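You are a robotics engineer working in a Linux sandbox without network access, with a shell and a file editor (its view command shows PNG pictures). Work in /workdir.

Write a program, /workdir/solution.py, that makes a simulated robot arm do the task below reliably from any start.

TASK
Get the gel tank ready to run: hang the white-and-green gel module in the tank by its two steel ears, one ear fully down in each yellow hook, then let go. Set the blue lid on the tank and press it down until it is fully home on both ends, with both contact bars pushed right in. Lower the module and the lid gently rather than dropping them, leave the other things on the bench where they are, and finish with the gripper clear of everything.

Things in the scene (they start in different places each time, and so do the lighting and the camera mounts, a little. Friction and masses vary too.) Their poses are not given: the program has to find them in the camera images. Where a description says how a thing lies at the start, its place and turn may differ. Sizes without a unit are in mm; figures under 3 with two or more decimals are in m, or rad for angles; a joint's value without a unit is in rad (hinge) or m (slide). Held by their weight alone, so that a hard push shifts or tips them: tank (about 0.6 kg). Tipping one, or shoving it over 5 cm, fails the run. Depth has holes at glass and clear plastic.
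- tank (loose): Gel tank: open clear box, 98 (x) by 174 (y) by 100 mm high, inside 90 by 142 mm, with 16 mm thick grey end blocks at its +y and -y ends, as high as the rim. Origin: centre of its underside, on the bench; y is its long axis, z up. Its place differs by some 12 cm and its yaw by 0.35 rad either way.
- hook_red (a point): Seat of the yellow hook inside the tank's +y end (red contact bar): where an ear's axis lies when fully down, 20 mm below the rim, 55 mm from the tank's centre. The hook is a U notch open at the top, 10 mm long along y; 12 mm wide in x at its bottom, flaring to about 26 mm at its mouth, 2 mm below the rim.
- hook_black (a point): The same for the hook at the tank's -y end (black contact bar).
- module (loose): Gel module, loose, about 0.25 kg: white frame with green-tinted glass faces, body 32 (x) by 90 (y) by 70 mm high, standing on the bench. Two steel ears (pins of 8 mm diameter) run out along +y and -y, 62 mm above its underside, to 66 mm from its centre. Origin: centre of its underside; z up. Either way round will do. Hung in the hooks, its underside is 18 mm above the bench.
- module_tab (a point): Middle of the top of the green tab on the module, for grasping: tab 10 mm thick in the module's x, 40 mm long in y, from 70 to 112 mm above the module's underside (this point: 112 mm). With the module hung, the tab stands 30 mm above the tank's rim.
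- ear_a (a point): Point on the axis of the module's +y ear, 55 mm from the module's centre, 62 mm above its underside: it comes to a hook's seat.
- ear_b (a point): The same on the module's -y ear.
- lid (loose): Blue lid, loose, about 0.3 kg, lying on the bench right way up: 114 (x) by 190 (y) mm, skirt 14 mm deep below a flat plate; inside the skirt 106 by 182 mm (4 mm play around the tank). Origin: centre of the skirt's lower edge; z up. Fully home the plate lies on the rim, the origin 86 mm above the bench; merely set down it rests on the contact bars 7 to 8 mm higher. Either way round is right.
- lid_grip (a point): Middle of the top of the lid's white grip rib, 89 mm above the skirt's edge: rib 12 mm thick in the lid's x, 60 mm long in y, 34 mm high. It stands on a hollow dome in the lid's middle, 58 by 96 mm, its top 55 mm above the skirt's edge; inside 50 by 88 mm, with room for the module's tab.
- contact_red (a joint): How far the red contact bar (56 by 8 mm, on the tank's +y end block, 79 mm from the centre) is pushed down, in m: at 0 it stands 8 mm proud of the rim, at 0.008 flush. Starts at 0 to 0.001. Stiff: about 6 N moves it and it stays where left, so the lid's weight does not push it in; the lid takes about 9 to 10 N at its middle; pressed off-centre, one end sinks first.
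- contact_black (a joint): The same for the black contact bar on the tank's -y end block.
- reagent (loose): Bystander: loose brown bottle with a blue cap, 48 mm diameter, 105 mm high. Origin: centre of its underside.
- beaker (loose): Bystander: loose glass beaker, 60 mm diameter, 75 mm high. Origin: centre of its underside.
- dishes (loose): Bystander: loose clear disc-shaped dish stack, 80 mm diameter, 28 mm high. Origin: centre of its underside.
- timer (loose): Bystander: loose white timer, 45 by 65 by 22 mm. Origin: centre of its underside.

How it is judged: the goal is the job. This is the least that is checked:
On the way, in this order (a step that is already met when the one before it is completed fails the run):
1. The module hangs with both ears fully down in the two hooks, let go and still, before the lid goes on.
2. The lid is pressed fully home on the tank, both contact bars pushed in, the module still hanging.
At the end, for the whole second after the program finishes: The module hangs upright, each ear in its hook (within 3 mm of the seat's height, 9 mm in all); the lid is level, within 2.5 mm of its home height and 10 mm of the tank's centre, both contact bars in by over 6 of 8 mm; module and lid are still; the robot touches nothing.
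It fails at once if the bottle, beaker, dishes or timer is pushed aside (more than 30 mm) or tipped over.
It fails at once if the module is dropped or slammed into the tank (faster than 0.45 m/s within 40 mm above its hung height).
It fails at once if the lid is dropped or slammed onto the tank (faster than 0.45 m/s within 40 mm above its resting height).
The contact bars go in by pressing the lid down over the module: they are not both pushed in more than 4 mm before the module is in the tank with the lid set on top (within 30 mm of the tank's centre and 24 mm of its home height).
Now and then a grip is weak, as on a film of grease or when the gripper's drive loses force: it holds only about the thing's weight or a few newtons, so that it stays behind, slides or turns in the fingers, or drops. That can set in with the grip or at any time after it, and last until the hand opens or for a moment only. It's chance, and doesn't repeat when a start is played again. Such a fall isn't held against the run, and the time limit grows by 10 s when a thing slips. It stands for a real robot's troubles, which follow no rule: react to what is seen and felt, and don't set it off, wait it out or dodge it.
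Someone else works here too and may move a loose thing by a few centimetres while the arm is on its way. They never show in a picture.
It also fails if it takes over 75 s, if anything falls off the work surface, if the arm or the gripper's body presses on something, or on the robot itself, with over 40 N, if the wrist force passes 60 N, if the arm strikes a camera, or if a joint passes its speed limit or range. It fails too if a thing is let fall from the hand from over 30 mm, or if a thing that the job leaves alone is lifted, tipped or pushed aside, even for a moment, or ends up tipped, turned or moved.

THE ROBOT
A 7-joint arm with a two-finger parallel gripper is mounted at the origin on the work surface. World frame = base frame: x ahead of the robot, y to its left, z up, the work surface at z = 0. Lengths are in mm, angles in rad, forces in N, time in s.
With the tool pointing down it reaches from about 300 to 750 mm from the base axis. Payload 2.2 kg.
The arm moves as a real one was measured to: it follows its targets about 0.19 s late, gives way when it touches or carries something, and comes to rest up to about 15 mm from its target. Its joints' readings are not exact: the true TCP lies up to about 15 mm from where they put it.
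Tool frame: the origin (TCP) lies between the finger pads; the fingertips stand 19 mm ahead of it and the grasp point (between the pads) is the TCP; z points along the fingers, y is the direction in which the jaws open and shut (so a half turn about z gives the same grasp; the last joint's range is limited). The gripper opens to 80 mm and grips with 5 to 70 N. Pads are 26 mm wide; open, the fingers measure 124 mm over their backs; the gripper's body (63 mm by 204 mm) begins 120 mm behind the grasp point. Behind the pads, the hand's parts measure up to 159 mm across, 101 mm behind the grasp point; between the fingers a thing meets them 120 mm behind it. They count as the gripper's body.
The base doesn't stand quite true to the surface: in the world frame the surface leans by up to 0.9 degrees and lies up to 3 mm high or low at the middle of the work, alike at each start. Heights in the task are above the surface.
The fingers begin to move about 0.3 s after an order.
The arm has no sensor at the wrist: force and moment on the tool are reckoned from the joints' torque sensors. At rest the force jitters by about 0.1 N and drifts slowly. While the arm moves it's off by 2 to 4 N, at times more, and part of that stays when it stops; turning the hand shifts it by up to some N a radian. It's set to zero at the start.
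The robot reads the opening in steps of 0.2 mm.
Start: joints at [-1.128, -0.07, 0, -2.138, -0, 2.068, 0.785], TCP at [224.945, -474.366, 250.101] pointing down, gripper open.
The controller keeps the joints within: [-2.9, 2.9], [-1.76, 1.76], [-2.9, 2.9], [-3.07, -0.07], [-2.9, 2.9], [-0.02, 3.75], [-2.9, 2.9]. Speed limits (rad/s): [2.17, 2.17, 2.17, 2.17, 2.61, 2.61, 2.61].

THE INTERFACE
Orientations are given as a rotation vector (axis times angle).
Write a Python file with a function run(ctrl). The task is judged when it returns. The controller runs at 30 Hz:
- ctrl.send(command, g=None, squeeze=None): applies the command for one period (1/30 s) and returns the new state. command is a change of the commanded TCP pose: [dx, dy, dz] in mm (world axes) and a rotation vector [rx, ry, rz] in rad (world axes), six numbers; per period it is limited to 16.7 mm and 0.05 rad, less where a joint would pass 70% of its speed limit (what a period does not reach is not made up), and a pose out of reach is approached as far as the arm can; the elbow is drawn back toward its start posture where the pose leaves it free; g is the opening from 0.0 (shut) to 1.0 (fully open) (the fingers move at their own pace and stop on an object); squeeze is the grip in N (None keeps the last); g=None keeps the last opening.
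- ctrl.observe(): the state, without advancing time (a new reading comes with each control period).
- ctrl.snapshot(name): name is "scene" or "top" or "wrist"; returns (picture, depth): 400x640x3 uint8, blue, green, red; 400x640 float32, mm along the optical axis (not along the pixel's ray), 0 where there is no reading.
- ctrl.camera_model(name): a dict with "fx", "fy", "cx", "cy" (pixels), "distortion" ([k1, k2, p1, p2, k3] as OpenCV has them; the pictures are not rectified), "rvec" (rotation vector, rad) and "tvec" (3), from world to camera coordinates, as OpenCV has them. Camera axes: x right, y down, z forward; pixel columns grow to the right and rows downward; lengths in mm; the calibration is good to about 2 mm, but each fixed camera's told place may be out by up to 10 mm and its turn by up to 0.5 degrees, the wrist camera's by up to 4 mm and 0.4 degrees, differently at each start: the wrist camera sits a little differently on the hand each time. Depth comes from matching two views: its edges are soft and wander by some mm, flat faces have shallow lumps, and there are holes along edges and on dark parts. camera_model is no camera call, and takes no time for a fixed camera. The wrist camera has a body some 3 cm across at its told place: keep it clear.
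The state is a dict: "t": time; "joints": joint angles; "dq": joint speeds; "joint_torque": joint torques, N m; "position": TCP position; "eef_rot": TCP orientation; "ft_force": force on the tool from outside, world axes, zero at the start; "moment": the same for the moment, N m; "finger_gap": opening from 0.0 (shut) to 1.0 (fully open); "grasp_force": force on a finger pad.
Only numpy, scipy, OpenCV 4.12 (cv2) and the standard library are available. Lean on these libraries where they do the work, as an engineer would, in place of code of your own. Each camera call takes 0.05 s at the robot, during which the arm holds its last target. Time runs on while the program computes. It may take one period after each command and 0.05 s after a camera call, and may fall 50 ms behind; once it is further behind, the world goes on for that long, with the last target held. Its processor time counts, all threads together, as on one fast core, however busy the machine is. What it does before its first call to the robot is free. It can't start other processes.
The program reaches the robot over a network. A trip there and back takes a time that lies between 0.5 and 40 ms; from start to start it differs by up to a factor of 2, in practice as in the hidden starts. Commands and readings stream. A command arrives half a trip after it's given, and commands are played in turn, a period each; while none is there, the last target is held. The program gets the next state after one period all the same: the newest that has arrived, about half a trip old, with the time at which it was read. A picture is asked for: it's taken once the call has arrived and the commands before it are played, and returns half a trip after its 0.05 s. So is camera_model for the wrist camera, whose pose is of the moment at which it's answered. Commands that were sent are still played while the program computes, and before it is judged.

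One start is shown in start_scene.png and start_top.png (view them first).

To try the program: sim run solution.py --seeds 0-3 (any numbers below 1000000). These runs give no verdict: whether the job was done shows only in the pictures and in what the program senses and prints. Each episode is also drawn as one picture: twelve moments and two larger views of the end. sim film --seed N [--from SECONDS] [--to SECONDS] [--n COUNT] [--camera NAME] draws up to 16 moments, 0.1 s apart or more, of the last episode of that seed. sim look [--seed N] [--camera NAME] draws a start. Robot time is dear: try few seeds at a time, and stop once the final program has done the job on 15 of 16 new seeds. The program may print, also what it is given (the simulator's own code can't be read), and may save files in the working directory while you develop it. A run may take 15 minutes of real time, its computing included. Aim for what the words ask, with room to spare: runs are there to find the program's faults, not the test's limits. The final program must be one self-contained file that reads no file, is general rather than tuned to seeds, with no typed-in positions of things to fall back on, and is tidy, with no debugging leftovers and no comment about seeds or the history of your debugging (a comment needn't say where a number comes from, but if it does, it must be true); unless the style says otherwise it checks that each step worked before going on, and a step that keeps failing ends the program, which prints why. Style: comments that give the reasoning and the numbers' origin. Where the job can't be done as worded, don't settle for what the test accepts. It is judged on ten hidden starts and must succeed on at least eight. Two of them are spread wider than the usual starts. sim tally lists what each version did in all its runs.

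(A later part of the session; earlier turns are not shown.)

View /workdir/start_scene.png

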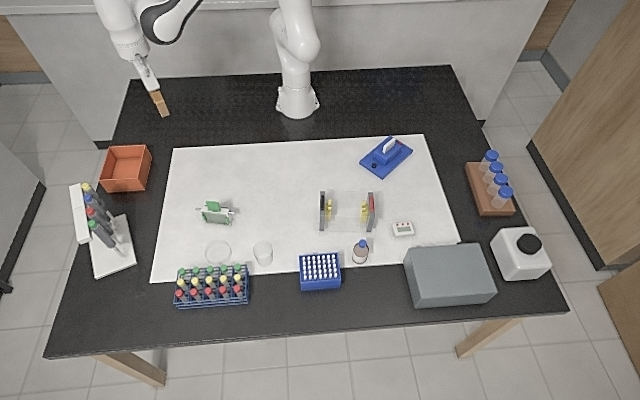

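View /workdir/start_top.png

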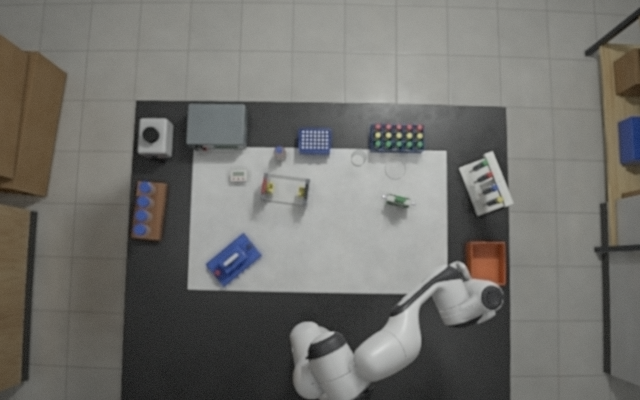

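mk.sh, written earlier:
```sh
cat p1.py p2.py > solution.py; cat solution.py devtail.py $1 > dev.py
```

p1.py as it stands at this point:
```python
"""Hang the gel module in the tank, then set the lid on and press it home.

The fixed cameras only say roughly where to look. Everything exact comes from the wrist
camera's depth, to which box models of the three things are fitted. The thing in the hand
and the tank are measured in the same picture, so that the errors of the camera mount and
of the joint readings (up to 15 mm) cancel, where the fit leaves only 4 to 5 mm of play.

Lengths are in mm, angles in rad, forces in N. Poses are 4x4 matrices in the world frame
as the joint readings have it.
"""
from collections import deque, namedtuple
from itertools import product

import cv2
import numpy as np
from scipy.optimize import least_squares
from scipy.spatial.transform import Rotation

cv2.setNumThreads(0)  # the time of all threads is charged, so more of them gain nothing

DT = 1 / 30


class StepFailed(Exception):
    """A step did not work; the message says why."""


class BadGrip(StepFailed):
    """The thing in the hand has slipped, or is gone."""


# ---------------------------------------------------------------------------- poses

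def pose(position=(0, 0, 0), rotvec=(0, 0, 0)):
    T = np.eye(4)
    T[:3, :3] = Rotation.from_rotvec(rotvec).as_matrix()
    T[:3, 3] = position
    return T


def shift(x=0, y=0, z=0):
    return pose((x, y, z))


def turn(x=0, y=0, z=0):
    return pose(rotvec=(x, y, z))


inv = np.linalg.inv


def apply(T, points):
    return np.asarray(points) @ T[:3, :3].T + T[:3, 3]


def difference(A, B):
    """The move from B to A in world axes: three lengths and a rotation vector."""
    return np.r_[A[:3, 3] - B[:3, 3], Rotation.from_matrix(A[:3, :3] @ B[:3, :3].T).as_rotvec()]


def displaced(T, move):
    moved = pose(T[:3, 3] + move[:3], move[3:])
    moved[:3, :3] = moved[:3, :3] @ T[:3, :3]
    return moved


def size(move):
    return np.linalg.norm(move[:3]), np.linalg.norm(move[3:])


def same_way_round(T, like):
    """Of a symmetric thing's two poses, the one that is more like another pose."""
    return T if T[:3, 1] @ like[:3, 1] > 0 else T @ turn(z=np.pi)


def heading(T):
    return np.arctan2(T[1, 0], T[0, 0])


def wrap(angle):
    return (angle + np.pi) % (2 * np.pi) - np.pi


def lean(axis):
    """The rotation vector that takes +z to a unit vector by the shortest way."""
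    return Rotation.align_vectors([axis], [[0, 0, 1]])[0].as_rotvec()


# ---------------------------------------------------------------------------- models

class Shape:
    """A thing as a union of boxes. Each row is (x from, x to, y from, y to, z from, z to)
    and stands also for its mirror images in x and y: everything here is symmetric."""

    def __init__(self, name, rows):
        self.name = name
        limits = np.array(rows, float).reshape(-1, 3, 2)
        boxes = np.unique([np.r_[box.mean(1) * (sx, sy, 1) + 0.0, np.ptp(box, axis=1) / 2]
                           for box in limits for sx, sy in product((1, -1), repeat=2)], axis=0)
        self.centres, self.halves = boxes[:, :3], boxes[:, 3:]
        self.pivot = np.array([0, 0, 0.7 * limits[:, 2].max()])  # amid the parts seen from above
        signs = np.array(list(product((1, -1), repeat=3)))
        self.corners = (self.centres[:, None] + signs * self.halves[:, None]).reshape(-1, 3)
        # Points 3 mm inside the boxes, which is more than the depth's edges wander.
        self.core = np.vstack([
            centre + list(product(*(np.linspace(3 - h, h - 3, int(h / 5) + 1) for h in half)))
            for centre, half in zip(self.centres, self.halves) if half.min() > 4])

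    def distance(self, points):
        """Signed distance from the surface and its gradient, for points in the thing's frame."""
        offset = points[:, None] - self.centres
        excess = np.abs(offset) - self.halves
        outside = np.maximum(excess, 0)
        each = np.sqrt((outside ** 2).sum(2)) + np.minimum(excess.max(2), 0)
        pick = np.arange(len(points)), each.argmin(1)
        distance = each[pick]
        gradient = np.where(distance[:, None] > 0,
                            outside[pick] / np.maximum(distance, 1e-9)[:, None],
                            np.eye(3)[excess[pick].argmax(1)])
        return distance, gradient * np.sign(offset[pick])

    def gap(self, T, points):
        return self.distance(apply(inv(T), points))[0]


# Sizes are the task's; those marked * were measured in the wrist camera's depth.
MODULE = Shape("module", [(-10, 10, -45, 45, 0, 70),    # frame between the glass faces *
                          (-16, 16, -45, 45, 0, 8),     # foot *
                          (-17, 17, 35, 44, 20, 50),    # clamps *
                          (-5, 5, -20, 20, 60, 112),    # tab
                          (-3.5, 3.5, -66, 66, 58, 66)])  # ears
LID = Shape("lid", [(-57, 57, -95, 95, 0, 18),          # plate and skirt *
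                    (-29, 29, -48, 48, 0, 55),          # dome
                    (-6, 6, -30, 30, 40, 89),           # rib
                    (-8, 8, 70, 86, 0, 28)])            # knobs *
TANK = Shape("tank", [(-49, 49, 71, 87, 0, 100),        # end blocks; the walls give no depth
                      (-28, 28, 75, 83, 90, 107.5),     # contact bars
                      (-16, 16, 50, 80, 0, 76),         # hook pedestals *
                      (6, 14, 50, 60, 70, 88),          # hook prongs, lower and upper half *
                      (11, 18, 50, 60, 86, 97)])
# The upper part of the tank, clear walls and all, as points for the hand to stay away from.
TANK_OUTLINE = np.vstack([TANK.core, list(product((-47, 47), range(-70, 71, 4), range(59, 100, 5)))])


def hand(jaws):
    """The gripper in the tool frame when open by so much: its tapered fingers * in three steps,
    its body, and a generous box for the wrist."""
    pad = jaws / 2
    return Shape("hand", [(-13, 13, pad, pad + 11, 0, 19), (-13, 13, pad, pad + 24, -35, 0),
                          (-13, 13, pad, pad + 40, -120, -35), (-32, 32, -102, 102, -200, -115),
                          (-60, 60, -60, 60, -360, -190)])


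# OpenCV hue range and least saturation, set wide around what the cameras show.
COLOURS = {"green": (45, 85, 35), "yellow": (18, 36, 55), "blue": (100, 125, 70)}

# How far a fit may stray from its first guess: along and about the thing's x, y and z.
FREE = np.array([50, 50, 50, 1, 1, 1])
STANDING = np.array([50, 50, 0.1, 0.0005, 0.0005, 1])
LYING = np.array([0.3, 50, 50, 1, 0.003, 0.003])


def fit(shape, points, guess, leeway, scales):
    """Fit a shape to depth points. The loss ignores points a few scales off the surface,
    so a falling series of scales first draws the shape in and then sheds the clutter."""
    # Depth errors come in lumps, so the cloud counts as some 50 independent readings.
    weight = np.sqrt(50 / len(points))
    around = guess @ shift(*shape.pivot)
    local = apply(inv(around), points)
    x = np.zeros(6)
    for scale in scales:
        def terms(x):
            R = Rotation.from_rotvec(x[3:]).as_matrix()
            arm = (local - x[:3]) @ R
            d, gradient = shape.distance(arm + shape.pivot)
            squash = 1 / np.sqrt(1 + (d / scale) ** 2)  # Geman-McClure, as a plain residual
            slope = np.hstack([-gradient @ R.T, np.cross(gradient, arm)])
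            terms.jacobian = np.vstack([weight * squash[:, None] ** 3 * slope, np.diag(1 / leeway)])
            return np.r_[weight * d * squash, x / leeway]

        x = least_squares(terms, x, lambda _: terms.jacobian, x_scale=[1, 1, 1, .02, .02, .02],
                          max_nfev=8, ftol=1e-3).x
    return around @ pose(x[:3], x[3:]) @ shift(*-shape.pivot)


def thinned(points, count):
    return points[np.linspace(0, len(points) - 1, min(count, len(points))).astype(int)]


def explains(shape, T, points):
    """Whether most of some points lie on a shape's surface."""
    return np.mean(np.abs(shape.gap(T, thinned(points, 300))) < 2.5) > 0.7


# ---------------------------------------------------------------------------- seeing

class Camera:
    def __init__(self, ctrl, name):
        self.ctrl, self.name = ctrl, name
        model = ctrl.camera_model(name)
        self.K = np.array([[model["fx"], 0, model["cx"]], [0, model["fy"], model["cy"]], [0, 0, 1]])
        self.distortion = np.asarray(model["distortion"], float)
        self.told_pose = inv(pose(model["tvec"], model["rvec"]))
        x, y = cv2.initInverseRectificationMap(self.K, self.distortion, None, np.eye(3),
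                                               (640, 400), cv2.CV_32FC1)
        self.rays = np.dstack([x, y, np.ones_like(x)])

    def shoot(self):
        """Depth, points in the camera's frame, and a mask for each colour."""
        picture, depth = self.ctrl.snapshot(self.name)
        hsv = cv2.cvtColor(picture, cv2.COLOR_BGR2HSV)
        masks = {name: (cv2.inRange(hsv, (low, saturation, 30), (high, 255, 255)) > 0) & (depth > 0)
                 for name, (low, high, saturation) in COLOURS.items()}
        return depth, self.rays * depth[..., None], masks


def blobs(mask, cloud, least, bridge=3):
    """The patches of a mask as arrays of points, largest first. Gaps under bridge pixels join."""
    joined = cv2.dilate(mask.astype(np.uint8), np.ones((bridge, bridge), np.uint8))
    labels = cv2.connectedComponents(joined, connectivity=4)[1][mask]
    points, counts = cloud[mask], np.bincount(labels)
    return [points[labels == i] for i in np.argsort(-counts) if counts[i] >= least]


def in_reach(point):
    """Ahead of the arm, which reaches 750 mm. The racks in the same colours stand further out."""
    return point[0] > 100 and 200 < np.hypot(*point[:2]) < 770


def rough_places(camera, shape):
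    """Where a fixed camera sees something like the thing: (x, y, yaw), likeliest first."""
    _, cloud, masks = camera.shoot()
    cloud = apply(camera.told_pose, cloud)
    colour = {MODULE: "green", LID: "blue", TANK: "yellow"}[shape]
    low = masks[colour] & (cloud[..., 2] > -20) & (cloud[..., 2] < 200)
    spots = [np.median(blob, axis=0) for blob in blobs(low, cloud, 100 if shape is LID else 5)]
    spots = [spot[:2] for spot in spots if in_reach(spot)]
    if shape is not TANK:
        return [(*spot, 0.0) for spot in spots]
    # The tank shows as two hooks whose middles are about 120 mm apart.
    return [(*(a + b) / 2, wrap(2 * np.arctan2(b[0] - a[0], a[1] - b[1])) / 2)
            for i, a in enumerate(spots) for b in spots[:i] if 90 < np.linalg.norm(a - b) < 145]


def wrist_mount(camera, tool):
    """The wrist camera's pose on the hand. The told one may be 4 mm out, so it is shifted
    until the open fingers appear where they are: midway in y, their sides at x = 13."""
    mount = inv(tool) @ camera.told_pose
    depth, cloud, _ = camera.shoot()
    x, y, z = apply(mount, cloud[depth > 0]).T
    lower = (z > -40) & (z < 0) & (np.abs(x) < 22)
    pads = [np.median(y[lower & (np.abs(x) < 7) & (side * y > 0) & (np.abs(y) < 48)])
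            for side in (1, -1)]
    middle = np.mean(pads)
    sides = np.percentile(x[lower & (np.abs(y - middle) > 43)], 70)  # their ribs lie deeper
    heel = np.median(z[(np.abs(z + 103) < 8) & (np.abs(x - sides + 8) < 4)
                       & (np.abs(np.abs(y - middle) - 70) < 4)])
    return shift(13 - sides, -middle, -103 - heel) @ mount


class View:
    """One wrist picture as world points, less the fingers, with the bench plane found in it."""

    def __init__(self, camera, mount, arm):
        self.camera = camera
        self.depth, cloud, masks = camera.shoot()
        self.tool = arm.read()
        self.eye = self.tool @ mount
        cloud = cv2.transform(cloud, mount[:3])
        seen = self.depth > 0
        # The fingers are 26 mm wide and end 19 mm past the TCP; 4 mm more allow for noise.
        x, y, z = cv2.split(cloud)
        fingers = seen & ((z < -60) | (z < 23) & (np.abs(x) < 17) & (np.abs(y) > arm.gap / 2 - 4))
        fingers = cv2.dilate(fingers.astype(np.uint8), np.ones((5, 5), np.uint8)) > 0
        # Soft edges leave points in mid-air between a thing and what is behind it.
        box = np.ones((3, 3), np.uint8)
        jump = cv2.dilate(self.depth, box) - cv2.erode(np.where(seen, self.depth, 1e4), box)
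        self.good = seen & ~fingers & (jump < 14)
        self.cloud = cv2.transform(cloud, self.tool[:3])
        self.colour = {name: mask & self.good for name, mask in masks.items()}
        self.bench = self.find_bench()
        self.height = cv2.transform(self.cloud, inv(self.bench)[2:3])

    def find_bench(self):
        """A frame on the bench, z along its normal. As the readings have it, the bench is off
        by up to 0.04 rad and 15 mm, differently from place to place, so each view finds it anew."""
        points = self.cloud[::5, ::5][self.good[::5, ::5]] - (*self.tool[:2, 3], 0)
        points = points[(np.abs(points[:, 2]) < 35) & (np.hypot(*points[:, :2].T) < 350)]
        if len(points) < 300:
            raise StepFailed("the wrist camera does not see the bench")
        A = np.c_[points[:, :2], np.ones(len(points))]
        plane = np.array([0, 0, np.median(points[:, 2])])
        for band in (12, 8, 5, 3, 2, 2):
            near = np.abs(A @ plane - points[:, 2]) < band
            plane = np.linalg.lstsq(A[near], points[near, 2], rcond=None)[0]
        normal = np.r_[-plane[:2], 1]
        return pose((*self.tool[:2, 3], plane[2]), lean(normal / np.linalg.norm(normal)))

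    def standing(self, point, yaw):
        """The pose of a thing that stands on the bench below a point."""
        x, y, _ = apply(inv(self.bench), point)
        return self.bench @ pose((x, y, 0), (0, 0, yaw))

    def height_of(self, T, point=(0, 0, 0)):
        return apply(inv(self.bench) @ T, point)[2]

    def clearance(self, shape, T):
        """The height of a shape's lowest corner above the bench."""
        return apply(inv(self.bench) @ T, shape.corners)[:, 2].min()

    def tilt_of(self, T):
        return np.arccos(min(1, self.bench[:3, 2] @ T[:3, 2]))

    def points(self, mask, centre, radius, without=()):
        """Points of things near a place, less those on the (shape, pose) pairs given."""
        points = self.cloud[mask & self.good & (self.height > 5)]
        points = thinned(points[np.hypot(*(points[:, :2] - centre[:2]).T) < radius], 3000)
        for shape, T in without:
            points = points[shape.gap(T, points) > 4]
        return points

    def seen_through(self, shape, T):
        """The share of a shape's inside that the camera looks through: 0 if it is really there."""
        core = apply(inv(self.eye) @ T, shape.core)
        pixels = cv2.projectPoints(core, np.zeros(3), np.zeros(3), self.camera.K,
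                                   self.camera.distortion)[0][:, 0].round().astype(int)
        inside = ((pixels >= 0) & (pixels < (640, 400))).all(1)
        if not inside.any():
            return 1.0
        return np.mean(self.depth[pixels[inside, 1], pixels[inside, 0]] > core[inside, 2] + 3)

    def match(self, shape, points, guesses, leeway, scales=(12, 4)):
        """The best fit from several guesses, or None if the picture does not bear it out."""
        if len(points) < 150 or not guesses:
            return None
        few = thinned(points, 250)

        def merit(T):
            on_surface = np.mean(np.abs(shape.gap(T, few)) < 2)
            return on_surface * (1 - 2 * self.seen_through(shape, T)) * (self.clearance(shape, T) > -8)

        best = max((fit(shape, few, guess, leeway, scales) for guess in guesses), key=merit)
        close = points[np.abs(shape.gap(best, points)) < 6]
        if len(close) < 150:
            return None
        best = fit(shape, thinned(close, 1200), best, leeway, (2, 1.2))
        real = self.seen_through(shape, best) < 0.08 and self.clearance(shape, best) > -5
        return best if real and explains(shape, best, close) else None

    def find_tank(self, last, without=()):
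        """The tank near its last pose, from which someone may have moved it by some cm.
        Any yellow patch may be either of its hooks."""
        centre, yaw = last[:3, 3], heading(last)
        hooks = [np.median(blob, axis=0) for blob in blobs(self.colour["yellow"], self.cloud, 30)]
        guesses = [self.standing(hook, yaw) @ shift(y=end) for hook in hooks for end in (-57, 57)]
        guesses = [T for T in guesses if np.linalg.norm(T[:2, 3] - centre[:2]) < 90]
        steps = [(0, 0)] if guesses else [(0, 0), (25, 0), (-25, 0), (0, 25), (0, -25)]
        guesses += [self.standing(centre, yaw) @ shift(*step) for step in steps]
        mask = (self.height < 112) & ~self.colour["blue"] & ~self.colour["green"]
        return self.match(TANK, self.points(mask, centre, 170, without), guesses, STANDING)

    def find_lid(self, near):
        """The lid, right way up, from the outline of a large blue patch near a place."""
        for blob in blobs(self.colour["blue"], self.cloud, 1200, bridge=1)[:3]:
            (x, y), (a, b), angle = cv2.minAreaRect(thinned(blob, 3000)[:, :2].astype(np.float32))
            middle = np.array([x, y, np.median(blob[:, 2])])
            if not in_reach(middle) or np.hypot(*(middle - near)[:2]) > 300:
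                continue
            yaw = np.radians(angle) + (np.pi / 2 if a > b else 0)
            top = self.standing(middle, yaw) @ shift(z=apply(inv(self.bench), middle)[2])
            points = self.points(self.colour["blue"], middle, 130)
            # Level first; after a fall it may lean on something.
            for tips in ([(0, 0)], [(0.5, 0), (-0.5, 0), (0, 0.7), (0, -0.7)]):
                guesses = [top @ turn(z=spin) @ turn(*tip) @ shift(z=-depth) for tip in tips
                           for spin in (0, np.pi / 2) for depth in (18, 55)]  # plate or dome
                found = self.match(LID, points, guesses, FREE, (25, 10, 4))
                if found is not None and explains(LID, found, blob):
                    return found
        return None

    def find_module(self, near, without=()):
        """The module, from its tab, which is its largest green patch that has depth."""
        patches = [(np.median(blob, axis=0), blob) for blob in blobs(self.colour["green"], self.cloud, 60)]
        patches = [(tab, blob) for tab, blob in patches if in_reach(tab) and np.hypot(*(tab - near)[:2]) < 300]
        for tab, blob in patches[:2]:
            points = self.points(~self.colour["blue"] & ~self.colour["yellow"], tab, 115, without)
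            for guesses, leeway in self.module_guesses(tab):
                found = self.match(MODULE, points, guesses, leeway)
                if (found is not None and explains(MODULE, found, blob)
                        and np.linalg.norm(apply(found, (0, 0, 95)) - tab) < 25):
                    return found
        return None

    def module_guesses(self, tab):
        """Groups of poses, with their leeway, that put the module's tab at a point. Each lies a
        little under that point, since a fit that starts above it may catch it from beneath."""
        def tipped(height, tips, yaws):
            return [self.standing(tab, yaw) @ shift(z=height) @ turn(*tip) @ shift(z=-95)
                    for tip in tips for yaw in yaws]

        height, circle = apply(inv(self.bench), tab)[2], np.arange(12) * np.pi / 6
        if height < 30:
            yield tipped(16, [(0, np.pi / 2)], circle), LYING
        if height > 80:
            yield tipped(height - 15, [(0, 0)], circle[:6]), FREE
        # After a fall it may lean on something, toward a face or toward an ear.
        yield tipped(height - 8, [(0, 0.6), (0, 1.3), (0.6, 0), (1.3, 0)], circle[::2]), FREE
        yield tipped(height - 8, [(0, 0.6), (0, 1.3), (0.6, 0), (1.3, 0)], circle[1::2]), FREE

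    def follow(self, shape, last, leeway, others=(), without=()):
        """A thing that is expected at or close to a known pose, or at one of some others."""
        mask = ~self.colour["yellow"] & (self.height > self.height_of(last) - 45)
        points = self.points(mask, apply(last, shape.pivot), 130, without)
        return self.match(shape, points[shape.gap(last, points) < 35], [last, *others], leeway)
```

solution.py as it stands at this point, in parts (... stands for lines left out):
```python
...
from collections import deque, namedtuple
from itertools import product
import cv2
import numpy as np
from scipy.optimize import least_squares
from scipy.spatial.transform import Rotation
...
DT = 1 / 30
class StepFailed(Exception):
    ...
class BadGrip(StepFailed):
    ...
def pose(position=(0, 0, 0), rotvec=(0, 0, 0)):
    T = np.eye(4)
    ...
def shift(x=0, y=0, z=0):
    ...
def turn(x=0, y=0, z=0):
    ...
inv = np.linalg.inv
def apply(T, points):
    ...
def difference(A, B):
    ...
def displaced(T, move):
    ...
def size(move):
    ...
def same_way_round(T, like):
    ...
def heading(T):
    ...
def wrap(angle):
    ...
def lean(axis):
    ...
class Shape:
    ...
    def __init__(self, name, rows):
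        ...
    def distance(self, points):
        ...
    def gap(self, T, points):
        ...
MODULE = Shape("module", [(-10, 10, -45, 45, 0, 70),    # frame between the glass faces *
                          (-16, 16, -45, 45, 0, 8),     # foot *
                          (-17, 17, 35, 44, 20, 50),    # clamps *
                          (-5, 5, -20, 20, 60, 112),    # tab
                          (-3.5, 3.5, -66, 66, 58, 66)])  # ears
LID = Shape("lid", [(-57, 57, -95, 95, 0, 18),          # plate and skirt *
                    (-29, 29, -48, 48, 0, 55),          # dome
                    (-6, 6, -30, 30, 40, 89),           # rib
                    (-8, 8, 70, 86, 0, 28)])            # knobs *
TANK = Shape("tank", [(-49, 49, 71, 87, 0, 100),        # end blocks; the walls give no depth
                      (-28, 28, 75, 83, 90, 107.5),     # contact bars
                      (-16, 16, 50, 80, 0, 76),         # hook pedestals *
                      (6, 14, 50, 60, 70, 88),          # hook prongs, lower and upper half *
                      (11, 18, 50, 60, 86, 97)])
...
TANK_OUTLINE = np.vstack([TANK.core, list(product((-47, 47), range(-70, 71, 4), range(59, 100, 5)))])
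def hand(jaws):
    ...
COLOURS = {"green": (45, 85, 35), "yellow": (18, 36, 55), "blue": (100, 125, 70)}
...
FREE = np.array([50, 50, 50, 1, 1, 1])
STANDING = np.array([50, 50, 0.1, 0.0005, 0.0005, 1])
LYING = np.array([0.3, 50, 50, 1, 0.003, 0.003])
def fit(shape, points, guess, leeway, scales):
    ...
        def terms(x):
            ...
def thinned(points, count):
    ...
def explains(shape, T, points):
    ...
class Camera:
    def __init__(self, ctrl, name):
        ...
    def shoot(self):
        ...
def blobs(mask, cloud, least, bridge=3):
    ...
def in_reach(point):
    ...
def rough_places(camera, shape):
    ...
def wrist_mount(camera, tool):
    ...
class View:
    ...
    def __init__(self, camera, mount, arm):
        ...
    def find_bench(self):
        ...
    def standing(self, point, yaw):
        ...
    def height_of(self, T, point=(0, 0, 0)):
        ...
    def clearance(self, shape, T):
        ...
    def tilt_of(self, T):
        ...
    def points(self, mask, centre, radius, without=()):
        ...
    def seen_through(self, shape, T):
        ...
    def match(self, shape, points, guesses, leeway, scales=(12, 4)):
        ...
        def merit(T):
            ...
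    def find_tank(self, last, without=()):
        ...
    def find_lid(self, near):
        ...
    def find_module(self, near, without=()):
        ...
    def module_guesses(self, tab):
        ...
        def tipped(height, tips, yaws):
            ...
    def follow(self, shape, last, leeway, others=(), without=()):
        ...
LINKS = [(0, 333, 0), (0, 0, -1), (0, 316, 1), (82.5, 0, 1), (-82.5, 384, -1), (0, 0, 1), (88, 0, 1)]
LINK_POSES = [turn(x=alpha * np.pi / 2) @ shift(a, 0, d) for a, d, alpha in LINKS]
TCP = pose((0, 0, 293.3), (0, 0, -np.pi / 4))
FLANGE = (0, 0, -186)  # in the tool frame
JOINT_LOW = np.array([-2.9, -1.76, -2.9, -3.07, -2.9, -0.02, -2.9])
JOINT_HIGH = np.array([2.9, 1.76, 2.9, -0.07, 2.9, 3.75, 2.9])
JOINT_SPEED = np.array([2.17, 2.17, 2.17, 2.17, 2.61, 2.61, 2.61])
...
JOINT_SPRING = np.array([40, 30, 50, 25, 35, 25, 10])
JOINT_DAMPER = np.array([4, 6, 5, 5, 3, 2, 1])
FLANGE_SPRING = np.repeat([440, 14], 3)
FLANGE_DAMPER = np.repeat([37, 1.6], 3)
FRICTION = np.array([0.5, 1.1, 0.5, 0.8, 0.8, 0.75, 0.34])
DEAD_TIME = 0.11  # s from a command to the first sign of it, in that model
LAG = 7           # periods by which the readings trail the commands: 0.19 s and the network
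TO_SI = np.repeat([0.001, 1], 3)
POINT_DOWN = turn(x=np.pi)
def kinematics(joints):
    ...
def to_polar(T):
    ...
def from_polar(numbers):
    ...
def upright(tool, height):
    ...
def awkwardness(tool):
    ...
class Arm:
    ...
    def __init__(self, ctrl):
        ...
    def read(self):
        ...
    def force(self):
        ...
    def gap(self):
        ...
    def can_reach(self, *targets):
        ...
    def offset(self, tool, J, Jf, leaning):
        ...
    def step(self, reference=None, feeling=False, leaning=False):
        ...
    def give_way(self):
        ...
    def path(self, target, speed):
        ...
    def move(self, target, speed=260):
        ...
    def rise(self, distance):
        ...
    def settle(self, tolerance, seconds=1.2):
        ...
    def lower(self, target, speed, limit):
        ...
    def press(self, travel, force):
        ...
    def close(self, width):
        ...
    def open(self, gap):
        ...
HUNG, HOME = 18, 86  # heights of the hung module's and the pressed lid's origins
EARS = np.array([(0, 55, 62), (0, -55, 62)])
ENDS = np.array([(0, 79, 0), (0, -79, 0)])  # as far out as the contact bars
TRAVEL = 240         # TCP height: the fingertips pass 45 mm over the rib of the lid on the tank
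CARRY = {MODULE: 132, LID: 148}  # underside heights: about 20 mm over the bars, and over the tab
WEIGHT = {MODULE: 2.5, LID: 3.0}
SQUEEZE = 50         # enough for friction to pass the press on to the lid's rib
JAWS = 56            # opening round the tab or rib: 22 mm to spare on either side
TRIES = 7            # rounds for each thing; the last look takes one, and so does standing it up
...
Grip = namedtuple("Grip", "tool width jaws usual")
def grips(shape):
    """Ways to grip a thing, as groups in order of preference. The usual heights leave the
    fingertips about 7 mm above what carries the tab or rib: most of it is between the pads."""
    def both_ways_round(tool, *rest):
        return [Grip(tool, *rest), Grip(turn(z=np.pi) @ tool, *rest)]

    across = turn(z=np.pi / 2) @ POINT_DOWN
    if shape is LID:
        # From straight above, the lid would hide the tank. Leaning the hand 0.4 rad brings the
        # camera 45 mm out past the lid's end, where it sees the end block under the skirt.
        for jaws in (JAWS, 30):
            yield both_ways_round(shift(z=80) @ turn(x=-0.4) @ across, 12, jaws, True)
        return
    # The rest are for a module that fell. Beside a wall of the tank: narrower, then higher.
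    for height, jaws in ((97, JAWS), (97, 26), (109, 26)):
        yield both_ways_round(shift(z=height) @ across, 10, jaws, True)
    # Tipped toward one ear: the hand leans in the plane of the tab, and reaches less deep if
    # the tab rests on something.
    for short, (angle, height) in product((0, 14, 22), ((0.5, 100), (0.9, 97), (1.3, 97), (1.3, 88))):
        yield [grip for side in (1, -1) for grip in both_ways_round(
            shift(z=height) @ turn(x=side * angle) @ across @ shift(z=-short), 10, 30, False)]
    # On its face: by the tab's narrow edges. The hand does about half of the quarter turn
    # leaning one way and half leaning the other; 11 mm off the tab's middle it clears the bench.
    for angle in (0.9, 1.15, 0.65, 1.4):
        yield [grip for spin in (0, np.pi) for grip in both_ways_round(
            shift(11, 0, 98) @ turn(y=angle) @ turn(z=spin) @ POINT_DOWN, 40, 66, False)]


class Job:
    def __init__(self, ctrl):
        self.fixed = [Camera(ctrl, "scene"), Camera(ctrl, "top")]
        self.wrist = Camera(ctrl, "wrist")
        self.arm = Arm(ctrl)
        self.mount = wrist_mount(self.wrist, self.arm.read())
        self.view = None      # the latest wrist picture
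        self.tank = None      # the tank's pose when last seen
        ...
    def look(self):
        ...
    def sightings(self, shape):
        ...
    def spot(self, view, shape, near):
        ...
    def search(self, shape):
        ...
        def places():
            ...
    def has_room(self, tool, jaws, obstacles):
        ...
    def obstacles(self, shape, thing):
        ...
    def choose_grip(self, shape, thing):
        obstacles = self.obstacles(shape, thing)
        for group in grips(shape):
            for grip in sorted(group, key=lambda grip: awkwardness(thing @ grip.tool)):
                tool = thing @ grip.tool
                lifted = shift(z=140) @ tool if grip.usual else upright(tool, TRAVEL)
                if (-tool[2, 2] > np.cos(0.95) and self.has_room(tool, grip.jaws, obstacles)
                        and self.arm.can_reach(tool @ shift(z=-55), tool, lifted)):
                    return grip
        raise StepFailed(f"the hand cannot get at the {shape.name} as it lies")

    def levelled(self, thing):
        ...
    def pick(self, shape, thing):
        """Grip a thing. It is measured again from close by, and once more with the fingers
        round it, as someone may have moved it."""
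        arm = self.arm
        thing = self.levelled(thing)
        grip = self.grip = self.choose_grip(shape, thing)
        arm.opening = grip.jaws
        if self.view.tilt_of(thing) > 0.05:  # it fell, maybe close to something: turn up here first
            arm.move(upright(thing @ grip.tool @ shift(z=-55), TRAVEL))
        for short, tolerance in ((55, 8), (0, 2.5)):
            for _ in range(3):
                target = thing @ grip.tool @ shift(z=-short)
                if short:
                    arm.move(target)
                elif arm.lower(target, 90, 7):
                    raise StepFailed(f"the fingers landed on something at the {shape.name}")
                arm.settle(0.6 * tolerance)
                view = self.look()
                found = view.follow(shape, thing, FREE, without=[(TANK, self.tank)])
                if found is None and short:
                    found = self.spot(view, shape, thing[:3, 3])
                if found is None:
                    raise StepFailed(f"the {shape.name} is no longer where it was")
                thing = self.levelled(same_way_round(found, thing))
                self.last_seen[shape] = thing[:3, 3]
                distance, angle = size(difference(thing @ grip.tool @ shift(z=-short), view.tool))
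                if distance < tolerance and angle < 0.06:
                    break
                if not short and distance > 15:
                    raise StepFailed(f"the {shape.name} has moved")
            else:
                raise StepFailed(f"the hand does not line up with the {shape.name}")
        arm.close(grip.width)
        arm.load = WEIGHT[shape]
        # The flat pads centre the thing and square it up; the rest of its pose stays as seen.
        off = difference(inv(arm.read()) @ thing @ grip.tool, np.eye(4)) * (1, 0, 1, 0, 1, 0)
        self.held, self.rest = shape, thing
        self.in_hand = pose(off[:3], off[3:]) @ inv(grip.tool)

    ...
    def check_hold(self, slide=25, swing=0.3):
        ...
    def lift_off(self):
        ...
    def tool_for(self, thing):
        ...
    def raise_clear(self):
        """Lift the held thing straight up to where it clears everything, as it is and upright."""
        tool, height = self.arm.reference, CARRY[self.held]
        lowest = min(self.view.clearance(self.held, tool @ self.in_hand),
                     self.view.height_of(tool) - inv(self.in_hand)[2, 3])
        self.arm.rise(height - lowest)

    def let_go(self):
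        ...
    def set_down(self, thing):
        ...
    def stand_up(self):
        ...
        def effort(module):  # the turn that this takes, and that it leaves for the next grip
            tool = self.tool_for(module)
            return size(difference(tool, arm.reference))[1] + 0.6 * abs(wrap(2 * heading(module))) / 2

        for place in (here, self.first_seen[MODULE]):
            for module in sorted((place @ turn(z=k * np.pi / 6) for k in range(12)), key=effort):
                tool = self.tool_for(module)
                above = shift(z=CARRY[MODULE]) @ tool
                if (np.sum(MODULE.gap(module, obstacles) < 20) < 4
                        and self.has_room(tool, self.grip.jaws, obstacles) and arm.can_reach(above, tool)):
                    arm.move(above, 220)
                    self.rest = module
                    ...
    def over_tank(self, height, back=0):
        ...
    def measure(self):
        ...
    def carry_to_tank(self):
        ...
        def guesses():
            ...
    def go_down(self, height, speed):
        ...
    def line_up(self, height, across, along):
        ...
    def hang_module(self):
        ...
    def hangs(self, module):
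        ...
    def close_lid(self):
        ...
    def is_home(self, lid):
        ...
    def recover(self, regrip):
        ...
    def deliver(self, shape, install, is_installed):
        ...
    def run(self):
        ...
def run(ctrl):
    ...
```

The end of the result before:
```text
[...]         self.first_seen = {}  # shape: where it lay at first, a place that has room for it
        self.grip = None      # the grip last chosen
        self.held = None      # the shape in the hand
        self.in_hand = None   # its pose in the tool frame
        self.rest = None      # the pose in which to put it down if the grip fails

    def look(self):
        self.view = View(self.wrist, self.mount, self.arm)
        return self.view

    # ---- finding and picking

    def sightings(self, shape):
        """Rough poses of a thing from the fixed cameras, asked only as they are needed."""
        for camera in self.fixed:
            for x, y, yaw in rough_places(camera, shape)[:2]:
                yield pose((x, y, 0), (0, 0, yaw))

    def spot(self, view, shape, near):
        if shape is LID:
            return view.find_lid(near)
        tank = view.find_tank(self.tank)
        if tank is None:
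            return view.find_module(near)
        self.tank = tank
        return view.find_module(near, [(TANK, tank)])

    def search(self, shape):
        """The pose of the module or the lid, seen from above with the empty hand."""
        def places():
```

```bash
cd /workdir; python3 - <<'E'
s=open('p1.py').read()
def rep(a,b):
    global s
    assert a in s,a
    s=s.replace(a,b)
a=s.index("    x = np.zeros(6)\n");b=s.index("    return around @ pose(x[:3]")
s=s[:a]+'''
    @lru_cache(maxsize=1)  # the solver asks for the residuals and their Jacobian in turn
    def terms(scale, *x):
        x = np.array(x)
        R = Rotation.from_rotvec(x[3:]).as_matrix()
        lever = (local - x[:3]) @ R
        d, gradient = shape.distance(lever + shape.pivot)
        squash = 1 / np.sqrt(1 + (d / scale) ** 2)  # Geman-McClure, as a plain residual
        slope = np.hstack([-gradient @ R.T, np.cross(gradient, lever)])
        return (np.r_[weight * d * squash, x / leeway],
                np.vstack([weight * squash[:, None] ** 3 * slope, np.diag(1 / leeway)]))

    x = np.zeros(6)
    for scale in scales:
        x = least_squares(lambda x: terms(scale, *x)[0], x, lambda x: terms(scale, *x)[1],
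                          x_scale=[1, 1, 1, .02, .02, .02], max_nfev=8, ftol=1e-3).x
'''+s[b:]
rep("from itertools","from functools import lru_cache\nfrom itertools")
rep("(up to 15 mm) cancel, where the fit leaves only 4 to 5 mm of play.","(up to 15 mm) cancel: the parts go together with only 4 to 5 mm of play.")
rep('''        patches = [(np.median(blob, axis=0), blob) for blob in blobs(self.colour["green"], self.cloud, 60)]
        patches = [(tab, blob) for tab, blob in patches if in_reach(tab) and np.hypot(*(tab - near)[:2]) < 300]
        for tab, blob in patches[:2]:
''','''        for blob in self.patches("green", near, 60)[:2]:
            tab = np.median(blob, axis=0)
''')
rep('''        for blob in blobs(self.colour["blue"], self.cloud, 1200, bridge=1)[:3]:
''','''        for blob in self.patches("blue", near, 1200, bridge=1)[:3]:
''')
rep('''            if not in_reach(middle) or np.hypot(*(middle - near)[:2]) > 300:
                continue
''','')
rep('''    def seen_through(''','''    def patches(self, colour, near, least, bridge=3):
        """Patches of a colour within reach, and as near a place as a dropped thing may land."""
        def wanted(middle):
            return in_reach(middle) and np.hypot(*(middle - near)[:2]) < 300

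        return [blob for blob in blobs(self.colour[colour], self.cloud, least, bridge)
                if wanted(np.median(blob, axis=0))]

    def seen_through(''')
rep('''their sides at x = 13."""''','''their sides at x = 13, and
    their upper ends at z = -103, where the pictures of several starts put them on average."""''')
rep("# The upper part of the tank, clear walls and all, as points for the hand to stay away from.","# The tank and the upper part of its clear walls, as points for the hand to stay away from.")
rep('''its tapered fingers * in three steps,
    its body''','''its tapered fingers in three steps,
    its body''')
open('p1.py','w').write(s)
s=open('p2.py').read()
rep('''                if (np.sum(MODULE.gap(module, obstacles) < 20) < 4
                        and self.has_room(tool, self.grip.jaws, obstacles) and arm.can_reach(above, tool)):
''','''                if (np.sum(MODULE.gap(module, obstacles) < 20) < 4
                        and self.has_room(tool, self.grip.jaws, obstacles)
                        and arm.can_reach(above, tool)):
''')
rep("    # The rest are for a module that fell. Beside a wall of the tank: narrower, then higher.","    # All but the first are for a module that fell. Beside a wall of the tank: narrower, higher.")
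open('p2.py','w').write(s)
E
sh mk.sh; cat > t5.py <<'E'
from solution import *
def ik(T):
    q=np.array([0,0,0,-2.1,0,2.1,-.8]);a=to_polar(kinematics(q)[0]);b=to_polar(T)
    for u in list(np.linspace(0,1,12))+[1,1]:
        t,_,J,_=kinematics(q);q=q+np.linalg.pinv(J)@(difference(from_polar(a+u*(b-a)),t)*TO_SI)
    return q
for sh in(LID,MODULE):
  print(sh.name)
  for x in(280,340,400,460,520,580,640,700):
    row=''
    for y in(-520,-460,-400,-300,-150,150,300,400,460,520):
        r=np.hypot(x,y-50);b=np.arctan2(y-50,x)
        if np.hypot(x,y)>755:row+='  ....  ';continue
        a=Arm.__new__(Arm);a.reference=from_polar([b,np.clip(r,330,720),TRAVEL,np.pi/4-b,0,0]);a.state=dict(joints=ik(a.reference));c=''
        for yaw in(-1,-.5,0,.5,1,1.5):
            T=pose((x,y,5),(0,0,yaw));ok='X'
            for k,gr in enumerate(list(grips(sh))[:3]):
                for i,g in enumerate(sorted(gr,key=lambda g:awkwardness(T@g.tool))):
                    t=T@g.tool
                    if ok=='X' and a.can_reach(t@shift(z=-55),t,shift(z=140)@t):ok='o2'[i] if k==0 else 'abc'[k]
            c+=ok
        row+=' '+c+' '
    print(x,row)
E
python3 t5.py
```

```text
lid
280  oooooo  oooooo  oooooo  ooo2oo  oo222o  oooo22  2ooooo  oooooo  oooooo  oooooo 
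340  oooooo  oooooo  oooooo  oooooo  ooo22o  ooooo2  oooooo  oooooo  oooooo  oooooo 
400  ooooXo  oooooo  oooooo  oooooo  oooo2o  ooooo2  oooooo  oooooo  oooooo  o2oooo 
460  ooooXX  ooooXo  oooooo  oooooo  oooooo  oooooo  oooooo  oooooo  o2oooo  o2Xooo 
520  ooooXX  oooo2X  oooo2o  oooooo  oooooo  oooooo  oooooo  oXoooo  o22ooo  o2X2oo 
580   ....   2ooo2X  oooo2X  oooooX  oooooo  oooooo  2ooooo  oX2ooo  o22ooo   ....  
640   ....    ....   2ooooX  2ooooX  ooooo2  Xooooo  2Xoooo  2X2ooo   ....    ....  
700   ....    ....    ....    ....   Xoooo2  22oooo   ....    ....    ....    ....  
module
280  oooooo  oooooo  oooooo  oooooo  oooooo  oooooo  oooooo  oooooo  oooooo  oooooo 
340  oooooo  oooooo  oooooo  oooooo  oooooo  oooooo  oooooo  oooooo  oooooo  oooooo 
400  oooooo  oooooo  oooooo  oooooo  oooooo  oooooo  oooooo  oooooo  oooooo  oooooo 
460  oooooo  oooooo  oooooo  oooooo  oooooo  oooooo  oooooo  oooooo  oooooo  oooooo 
520  oooooo  oooooo  oooooo  oooooo  oooooo  oooooo  oooooo  oooooo  oooooo  oooooo 
580   ....   oooooo  oooooo  oooooo  oooooo  oooooo  oooooo  oooooo  oooooo   ....  
640   ....    ....   oooooo  oooooo  oooooo  oooooo  oooooo  oooooo   ....    ....  
700   ....    ....    ....    ....   oooooo  oooooo   ....    ....    ....    ....
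```

```bash
cd /workdir; python3 - <<'E'
s=open('p2.py').read()
def rep(a,b):
    global s
    assert a in s,a
    s=s.replace(a,b)
rep('''                lifted = shift(z=140) @ tool if grip.usual else upright(tool, TRAVEL)
''','')
rep("can_reach(tool @ shift(z=-55), tool, lifted)","can_reach(tool @ shift(z=-55), tool, upright(tool, TRAVEL))")
rep('''        self.arm.rise(height - lowest)
''','''        if self.arm.can_reach(shift(z=height - lowest) @ tool):
            self.arm.rise(height - lowest)
        else:
            # Far out, a leaning hand cannot go that high. Righting it on the way up brings the
            # wrist in by 110 mm and dips one end of the lid by 30 mm.
            self.arm.move(upright(tool, tool[2, 3] + height - lowest + 30))
''')
open('p2.py','w').write(s)
E
sh mk.sh; sed -i 's/shift(z=140)@t/upright(t,TRAVEL)/; s/for sh in(LID,MODULE)/for sh in(LID,)/' t5.py; python3 t5.py
cat > hookC.py <<'E'

def HOOK():
    # test only: force the far-out way of lifting the lid
    r0=Job.raise_clear
    def r(s):
        if s.held is LID:s.arm.can_reach=lambda *a:False
        r0(s);s.arm.__dict__.pop('can_reach',None)
    Job.raise_clear=r
E
sh mk.sh hookC.py; sim run dev.py --seeds 19 | cut -c1-170
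```

```text
lid
280  oooooo  oooooo  oooooo  ooo2oo  oo222o  oooo22  2ooooo  oooooo  oooooo  oooooo 
340  oooooo  oooooo  oooooo  oooooo  ooo22o  ooooo2  oooooo  oooooo  oooooo  oooooo 
400  ooooXo  oooooo  oooooo  oooooo  oooo2o  ooooo2  oooooo  oooooo  oooooo  o2oooo 
460  ooooXX  ooooXo  oooooo  oooooo  oooooo  oooooo  oooooo  oooooo  o2oooo  o2Xooo 
520  ooooXX  oooo2X  oooo2o  oooooo  oooooo  oooooo  oooooo  oXoooo  o2Xooo  o2Xooo 
580   ....   2ooo2X  oooo2X  oooooX  oooooo  oooooo  2ooooo  oXXooo  o2Xooo   ....  
640   ....    ....   2ooooX  2ooooX  ooooo2  Xooooo  2Xoooo  2XXooo   ....    ....  
700   ....    ....    ....    ....   Xoooo2  2Xoooo   ....    ....    ....    ....  
seed 19: ran (38.07 s, 1.04 s of it while the program computed)
  peaks (forces smoothed over 0.04 s; joint_speed as a share of its limit): {'wrist_N': 19.36, 'joint_speed': 0.41}
  printed:
      3.7 search [ 535.  -329.2    8. ] [-0.042  0.048  2.989] h-0.6 tilt0.020
      3.7 hangs False [[81.1, -272.0, 61.4], [63.1, -163.5, 61.4]]
      3.7 choose_grip [ 0.  0. 97.] [ 2.221 -2.221 -0.   ] (10, 56, True)
      7.7 pick gap 7.8 [-0.  -0.1 -0.1] [-0.  0.  0.]
      10.7 measure [  0.7   2.  127.2] [ 0.016 -0.01   0.027] hand [-0.2  0.1  0.1] [ 0.002 -0.    -0.   ]
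      11.8 measure [ -0.5   1.4 111.1] [-0.     0.    -0.004] hand [-0.2  0.  -0. ] [ 0.002  0.    -0.   ]
      13.5 measure [-1.6  2.8 46.5] [-0.001  0.001 -0.014] hand [-0.2 -0.1 -0. ] [-0. -0. -0.]
      15.8 measure [-2.4  0.7 17.5] [0.001 0.002 0.009] hand [-0.5 -0.1 -0. ] [-0.001 -0.    -0.001]
      18.5 search [537.3 -96.4  24. ] [-0.02  -0.013 -0.317] h17.3 tilt0.006
      18.5 hangs True [[1.8, 53.9, 79.5], [2.0, -56.1, 79.2]]
      20.7 search [541.2 326.4   3.8] [-0.043  0.015  3.046] h-0.5 tilt0.001
      20.7 is_home False [-0.6, -0.5]
      20.7 choose_grip [ 0.  0. 80.] [-2.002  2.002  0.406] (12, 56, True)
      25.4 pick gap 9.9 [0.  1.  0.6] [ 0.003 -0.    -0.   ]
      29.6 measure [  0.6  -0.6 146.4] [ 0.011 -0.012  0.001] hand [-0.4  0.8  0.4] [ 0.001  0.001 -0.001]
      30.9 measure [  1.4   1.5 108. ] [ 0.     0.001 -0.002] hand [-0.4  0.8  0.4] [ 0.002  0.    -0.001]
      31.9 measure [-1.8  1.1 92.9] [-0.    -0.001 -0.002] hand [-0.7  0.8  0.4] [ 0.001  0.    -0.001]
      36.8 search [535.2 -94.2  92. ] [-0.026  0.03   2.823] h85.4 tilt0.002
      36.8 is_home True [85.2, 85.5]
    Done: the module was seen hanging, and the lid is seen home at both ends.
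    log 7091
seed 19 drawn, picture: /workdir/pics/film_37_19.png
1 run
```

```bash
cd /workdir; python3 - <<'E'
s=open('p2.py').read()
def rep(a,b):
    global s
    assert a in s,a
    s=s.replace(a,b)
rep('''        for jaws in (JAWS, 30):
            yield both_ways_round(shift(z=80) @ turn(x=-0.4) @ across, 12, jaws, True)
''','''        # Less lean is for the edge of the arm's reach, narrower jaws for a tight spot.
        for jaws, angle in product((JAWS, 30), (0.4, 0.32)):
            yield both_ways_round(shift(z=80) @ turn(x=-angle) @ across, 12, jaws, True)
''')
rep('''class Job:
''','''def short_of(thing, grip, distance):
    """The tool pose some way before a grip: above the tab or rib, or else back along the fingers."""
    if grip.usual:
        return thing @ shift(z=distance) @ grip.tool
    return thing @ grip.tool @ shift(z=-distance)


class Job:
''')
rep("can_reach(tool @ shift(z=-55), tool,","can_reach(short_of(thing, grip, HOVER), tool,")
rep("upright(thing @ grip.tool @ shift(z=-55), TRAVEL)","upright(short_of(thing, grip, HOVER), TRAVEL)")
s=s.replace("thing @ grip.tool @ shift(z=-short)","short_of(thing, grip, short)")
rep("in ((55, 8), (0, 2.5))","in ((HOVER, 8), (0, 2.5))")
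rep("CARRY = {","HOVER = 50           # before a grip: the fingertips are then about 15 mm above the tab or rib\nCARRY = {")
open('p2.py','w').write(s)
E
sh mk.sh; sed -i 's/t@shift(z=-55)/short_of(T,g,HOVER)/' t5.py; python3 t5.py
cat > hookD.py <<'E'

def HOOK():
    # test only: force the smaller lean
    global grips
    g0=grips
    grips=lambda sh:(list(g0(sh))[1:] if sh is LID else g0(sh))
E
sh mk.sh hookD.py; sim run dev.py --seeds 20 | cut -c1-170
```

```text
lid
280  oooooo  oooooo  oooooo  ooo2oo  oo222o  oooo22  2ooooo  oooooo  oooooo  oooooo 
340  oooooo  oooooo  oooooo  oooooo  ooo22o  ooooo2  oooooo  oooooo  oooooo  oooooo 
400  oooooo  oooooo  oooooo  oooooo  oooo2o  oooooo  oooooo  oooooo  oooooo  oooooo 
460  ooooXo  oooooo  oooooo  oooooo  oooooo  oooooo  oooooo  oooooo  oooooo  o2booo 
520  oooobX  oooo2b  oooooo  oooooo  oooooo  oooooo  oooooo  oooooo  o2oooo  o2Xooo 
580   ....   oooo2X  oooo2X  oooooo  oooooo  oooooo  oooooo  o2oooo  o2Xooo   ....  
640   ....    ....   2ooooX  oooooX  oooooo  oooooo  2Xoooo  22Xooo   ....    ....  
700   ....    ....    ....    ....   Xoooo2  2boooo   ....    ....    ....    ....  
seed 20: ran (39.88 s, 1.05 s of it while the program computed)
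  peaks (forces smoothed over 0.04 s; joint_speed as a share of its limit): {'wrist_N': 19.7, 'joint_speed': 0.42}; upsets: ['module was moved 26 mm at 2.1 s']
  printed:
      3.7 search [ 497.2 -392.9    7.7] [-0.035 -0.005  0.473] h-0.5 tilt0.015
      3.7 hangs False [[-34.7, -368.9, 67.8], [15.6, -466.7, 71.6]]
      3.7 choose_grip [ 0.  0. 97.] [2.221 2.221 0.   ] (10, 56, True)
      8.0 pick gap 7.8 [-0.  -0.1  0.2] [ 0.001 -0.     0.   ]
      12.0 measure [  5.3   2.3 126.1] [0.023 0.019 0.003] hand [0.1 0.1 0.2] [-0.002  0.    -0.   ]
      13.9 measure [  0.7  -2.7 111.9] [-0.001 -0.001 -0.001] hand [0.1 0.1 0.3] [-0.002  0.     0.   ]
      14.5 measure [ -0.    0.2 111.9] [ 0.001 -0.     0.002] hand [0.1 0.2 0.2] [-0.     0.001  0.   ]
      16.6 measure [ 1.2 -2.6 46.4] [-0.005 -0.001 -0.008] hand [0.  0.1 0.3] [-0.002  0.001  0.   ]
      17.9 measure [ 0.8 -0.8 17.6] [-0.004 -0.     0.001] hand [-0.1 -0.2  0.4] [-0.005  0.001  0.   ]
      20.4 search [503.1  17.9  22.4] [-0.027  0.001  0.024] h17.4 tilt0.018
      20.4 hangs True [[-0.3, 52.2, 79.7], [1.3, -57.7, 79.3]]
      22.4 search [442.8 378.3   2.2] [-0.039  0.018  2.891] h-0.4 tilt0.002
      22.4 is_home False [-0.5, -0.3]
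      22.4 choose_grip [ 0.  0. 80.] [-2.048  2.048  0.331] (12, 56, True)
      27.2 pick gap 9.9 [0.  1.1 0.1] [ 0.001 -0.    -0.   ]
      30.8 measure [ -0.2   3.3 146.4] [ 0.009 -0.01  -0.008] hand [0.1 0.9 0.2] [ 0.    -0.001  0.   ]
      32.8 measure [  0.   -0.5 108. ] [0.001 0.002 0.   ] hand [0.5 0.9 0.1] [-0.001 -0.002  0.   ]
      33.9 measure [-1.1 -0.6 93.4] [-0.    -0.002 -0.002] hand [0.1 0.8 0.1] [-0.001 -0.002 -0.   ]
      38.6 search [500.7  21.6  90.4] [-0.027 -0.017  0.017] h85.5 tilt0.001
      38.6 is_home True [85.6, 85.4]
    Done: the module was seen hanging, and the lid is seen home at both ends.
    log 10280
seed 20 drawn, picture: /workdir/pics/film_38_20.png
1 run
```

```bash
cd /workdir; sh mk.sh; sim run solution.py --seeds 1000-1007
```

```text
seed 1000: ran (41.03 s, 1.52 s of it while the program computed)
  peaks (forces smoothed over 0.04 s; joint_speed as a share of its limit): {'wrist_N': 18.1, 'joint_speed': 0.64}; upsets: ['module was moved 30 mm at 3.2 s']
  printed:
    Done: the module was seen hanging, and the lid is seen home at both ends.
seed 1001: ran (38.76 s, 1.39 s of it while the program computed)
  peaks (forces smoothed over 0.04 s; joint_speed as a share of its limit): {'wrist_N': 18.84, 'joint_speed': 0.55}; upsets: ['module was moved 31 mm at 4.8 s']
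  printed:
    Done: the module was seen hanging, and the lid is seen home at both ends.
seed 1002: ran (49.08 s, 1.38 s of it while the program computed)
  peaks (forces smoothed over 0.04 s; joint_speed as a share of its limit): {'wrist_N': 18.88, 'joint_speed': 0.44}
  printed:
    28.1 s, lid: the lid slipped by 20 mm and 0.00 rad
    Done: the module was seen hanging, and the lid is seen home at both ends.
seed 1003: ran (47.96 s, 1.52 s of it while the program computed)
  peaks (forces smoothed over 0.04 s; joint_speed as a share of its limit): {'wrist_N': 18.69, 'joint_speed': 0.59}; upsets: ['module was moved 34 mm at 3.8 s']
  printed:
    28.6 s, lid: the lid slipped by 22 mm and 0.00 rad
    Done: the module was seen hanging, and the lid is seen home at both ends.
seed 1004: ran (12.89 s, 0.28 s of it while the program computed)
  peaks (forces smoothed over 0.04 s; joint_speed as a share of its limit): {'wrist_N': 1.43, 'joint_speed': 0.44}; upsets: ['module was moved 32 mm at 2.2 s']
  printed:
    numpy/_core/fromnumeric.py:3860: RuntimeWarning: Mean of empty slice.
      return _methods._mean(a, axis=axis, dtype=dtype,
    numpy/_core/_methods.py:144: RuntimeWarning: invalid value encountered in scalar divide
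      ret = ret.dtype.type(ret / rcount)
    3.5 s, module: the wrist camera does not see the bench
    5.0 s, module: the wrist camera does not see the bench
    6.2 s, module: the wrist camera does not see the bench
    7.4 s, module: the wrist camera does not see the bench
    8.7 s, module: the wrist camera does not see the bench
    9.9 s, module: the wrist camera does not see the bench
    11.2 s, module: the wrist camera does not see the bench
    Stopped: the module is not seen in place after 7 tries
seed 1005: ran (37.87 s, 0.98 s of it while the program computed)
  peaks (forces smoothed over 0.04 s; joint_speed as a share of its limit): {'wrist_N': 19.34, 'joint_speed': 0.51}
  printed:
    Done: the module was seen hanging, and the lid is seen home at both ends.
seed 1006: ran (38.75 s, 1.04 s of it while the program computed)
  peaks (forces smoothed over 0.04 s; joint_speed as a share of its limit): {'wrist_N': 20.43, 'joint_speed': 0.6}; upsets: ['module was moved 27 mm at 3.4 s']
  printed:
    Done: the module was seen hanging, and the lid is seen home at both ends.
seed 1007: ran (38.39 s, 0.88 s of it while the program computed)
  peaks (forces smoothed over 0.04 s; joint_speed as a share of its limit): {'wrist_N': 19.24, 'joint_speed': 0.39}; upsets: ['module was moved 19 mm at 2.2 s']
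  printed:
    Done: the module was seen hanging, and the lid is seen home at both ends.
seed 1000 drawn, picture: /workdir/pics/film_46_1000.png
seed 1001 drawn, picture: /workdir/pics/film_46_1001.png
seed 1002 drawn, picture: /workdir/pics/film_46_1002.png
seed 1003 drawn, picture: /workdir/pics/film_46_1003.png
seed 1004 drawn, picture: /workdir/pics/film_46_1004.png
seed 1005 drawn, picture: /workdir/pics/film_46_1005.png
seed 1006 drawn, picture: /workdir/pics/film_46_1006.png
seed 1007 drawn, picture: /workdir/pics/film_46_1007.png
8 run
```

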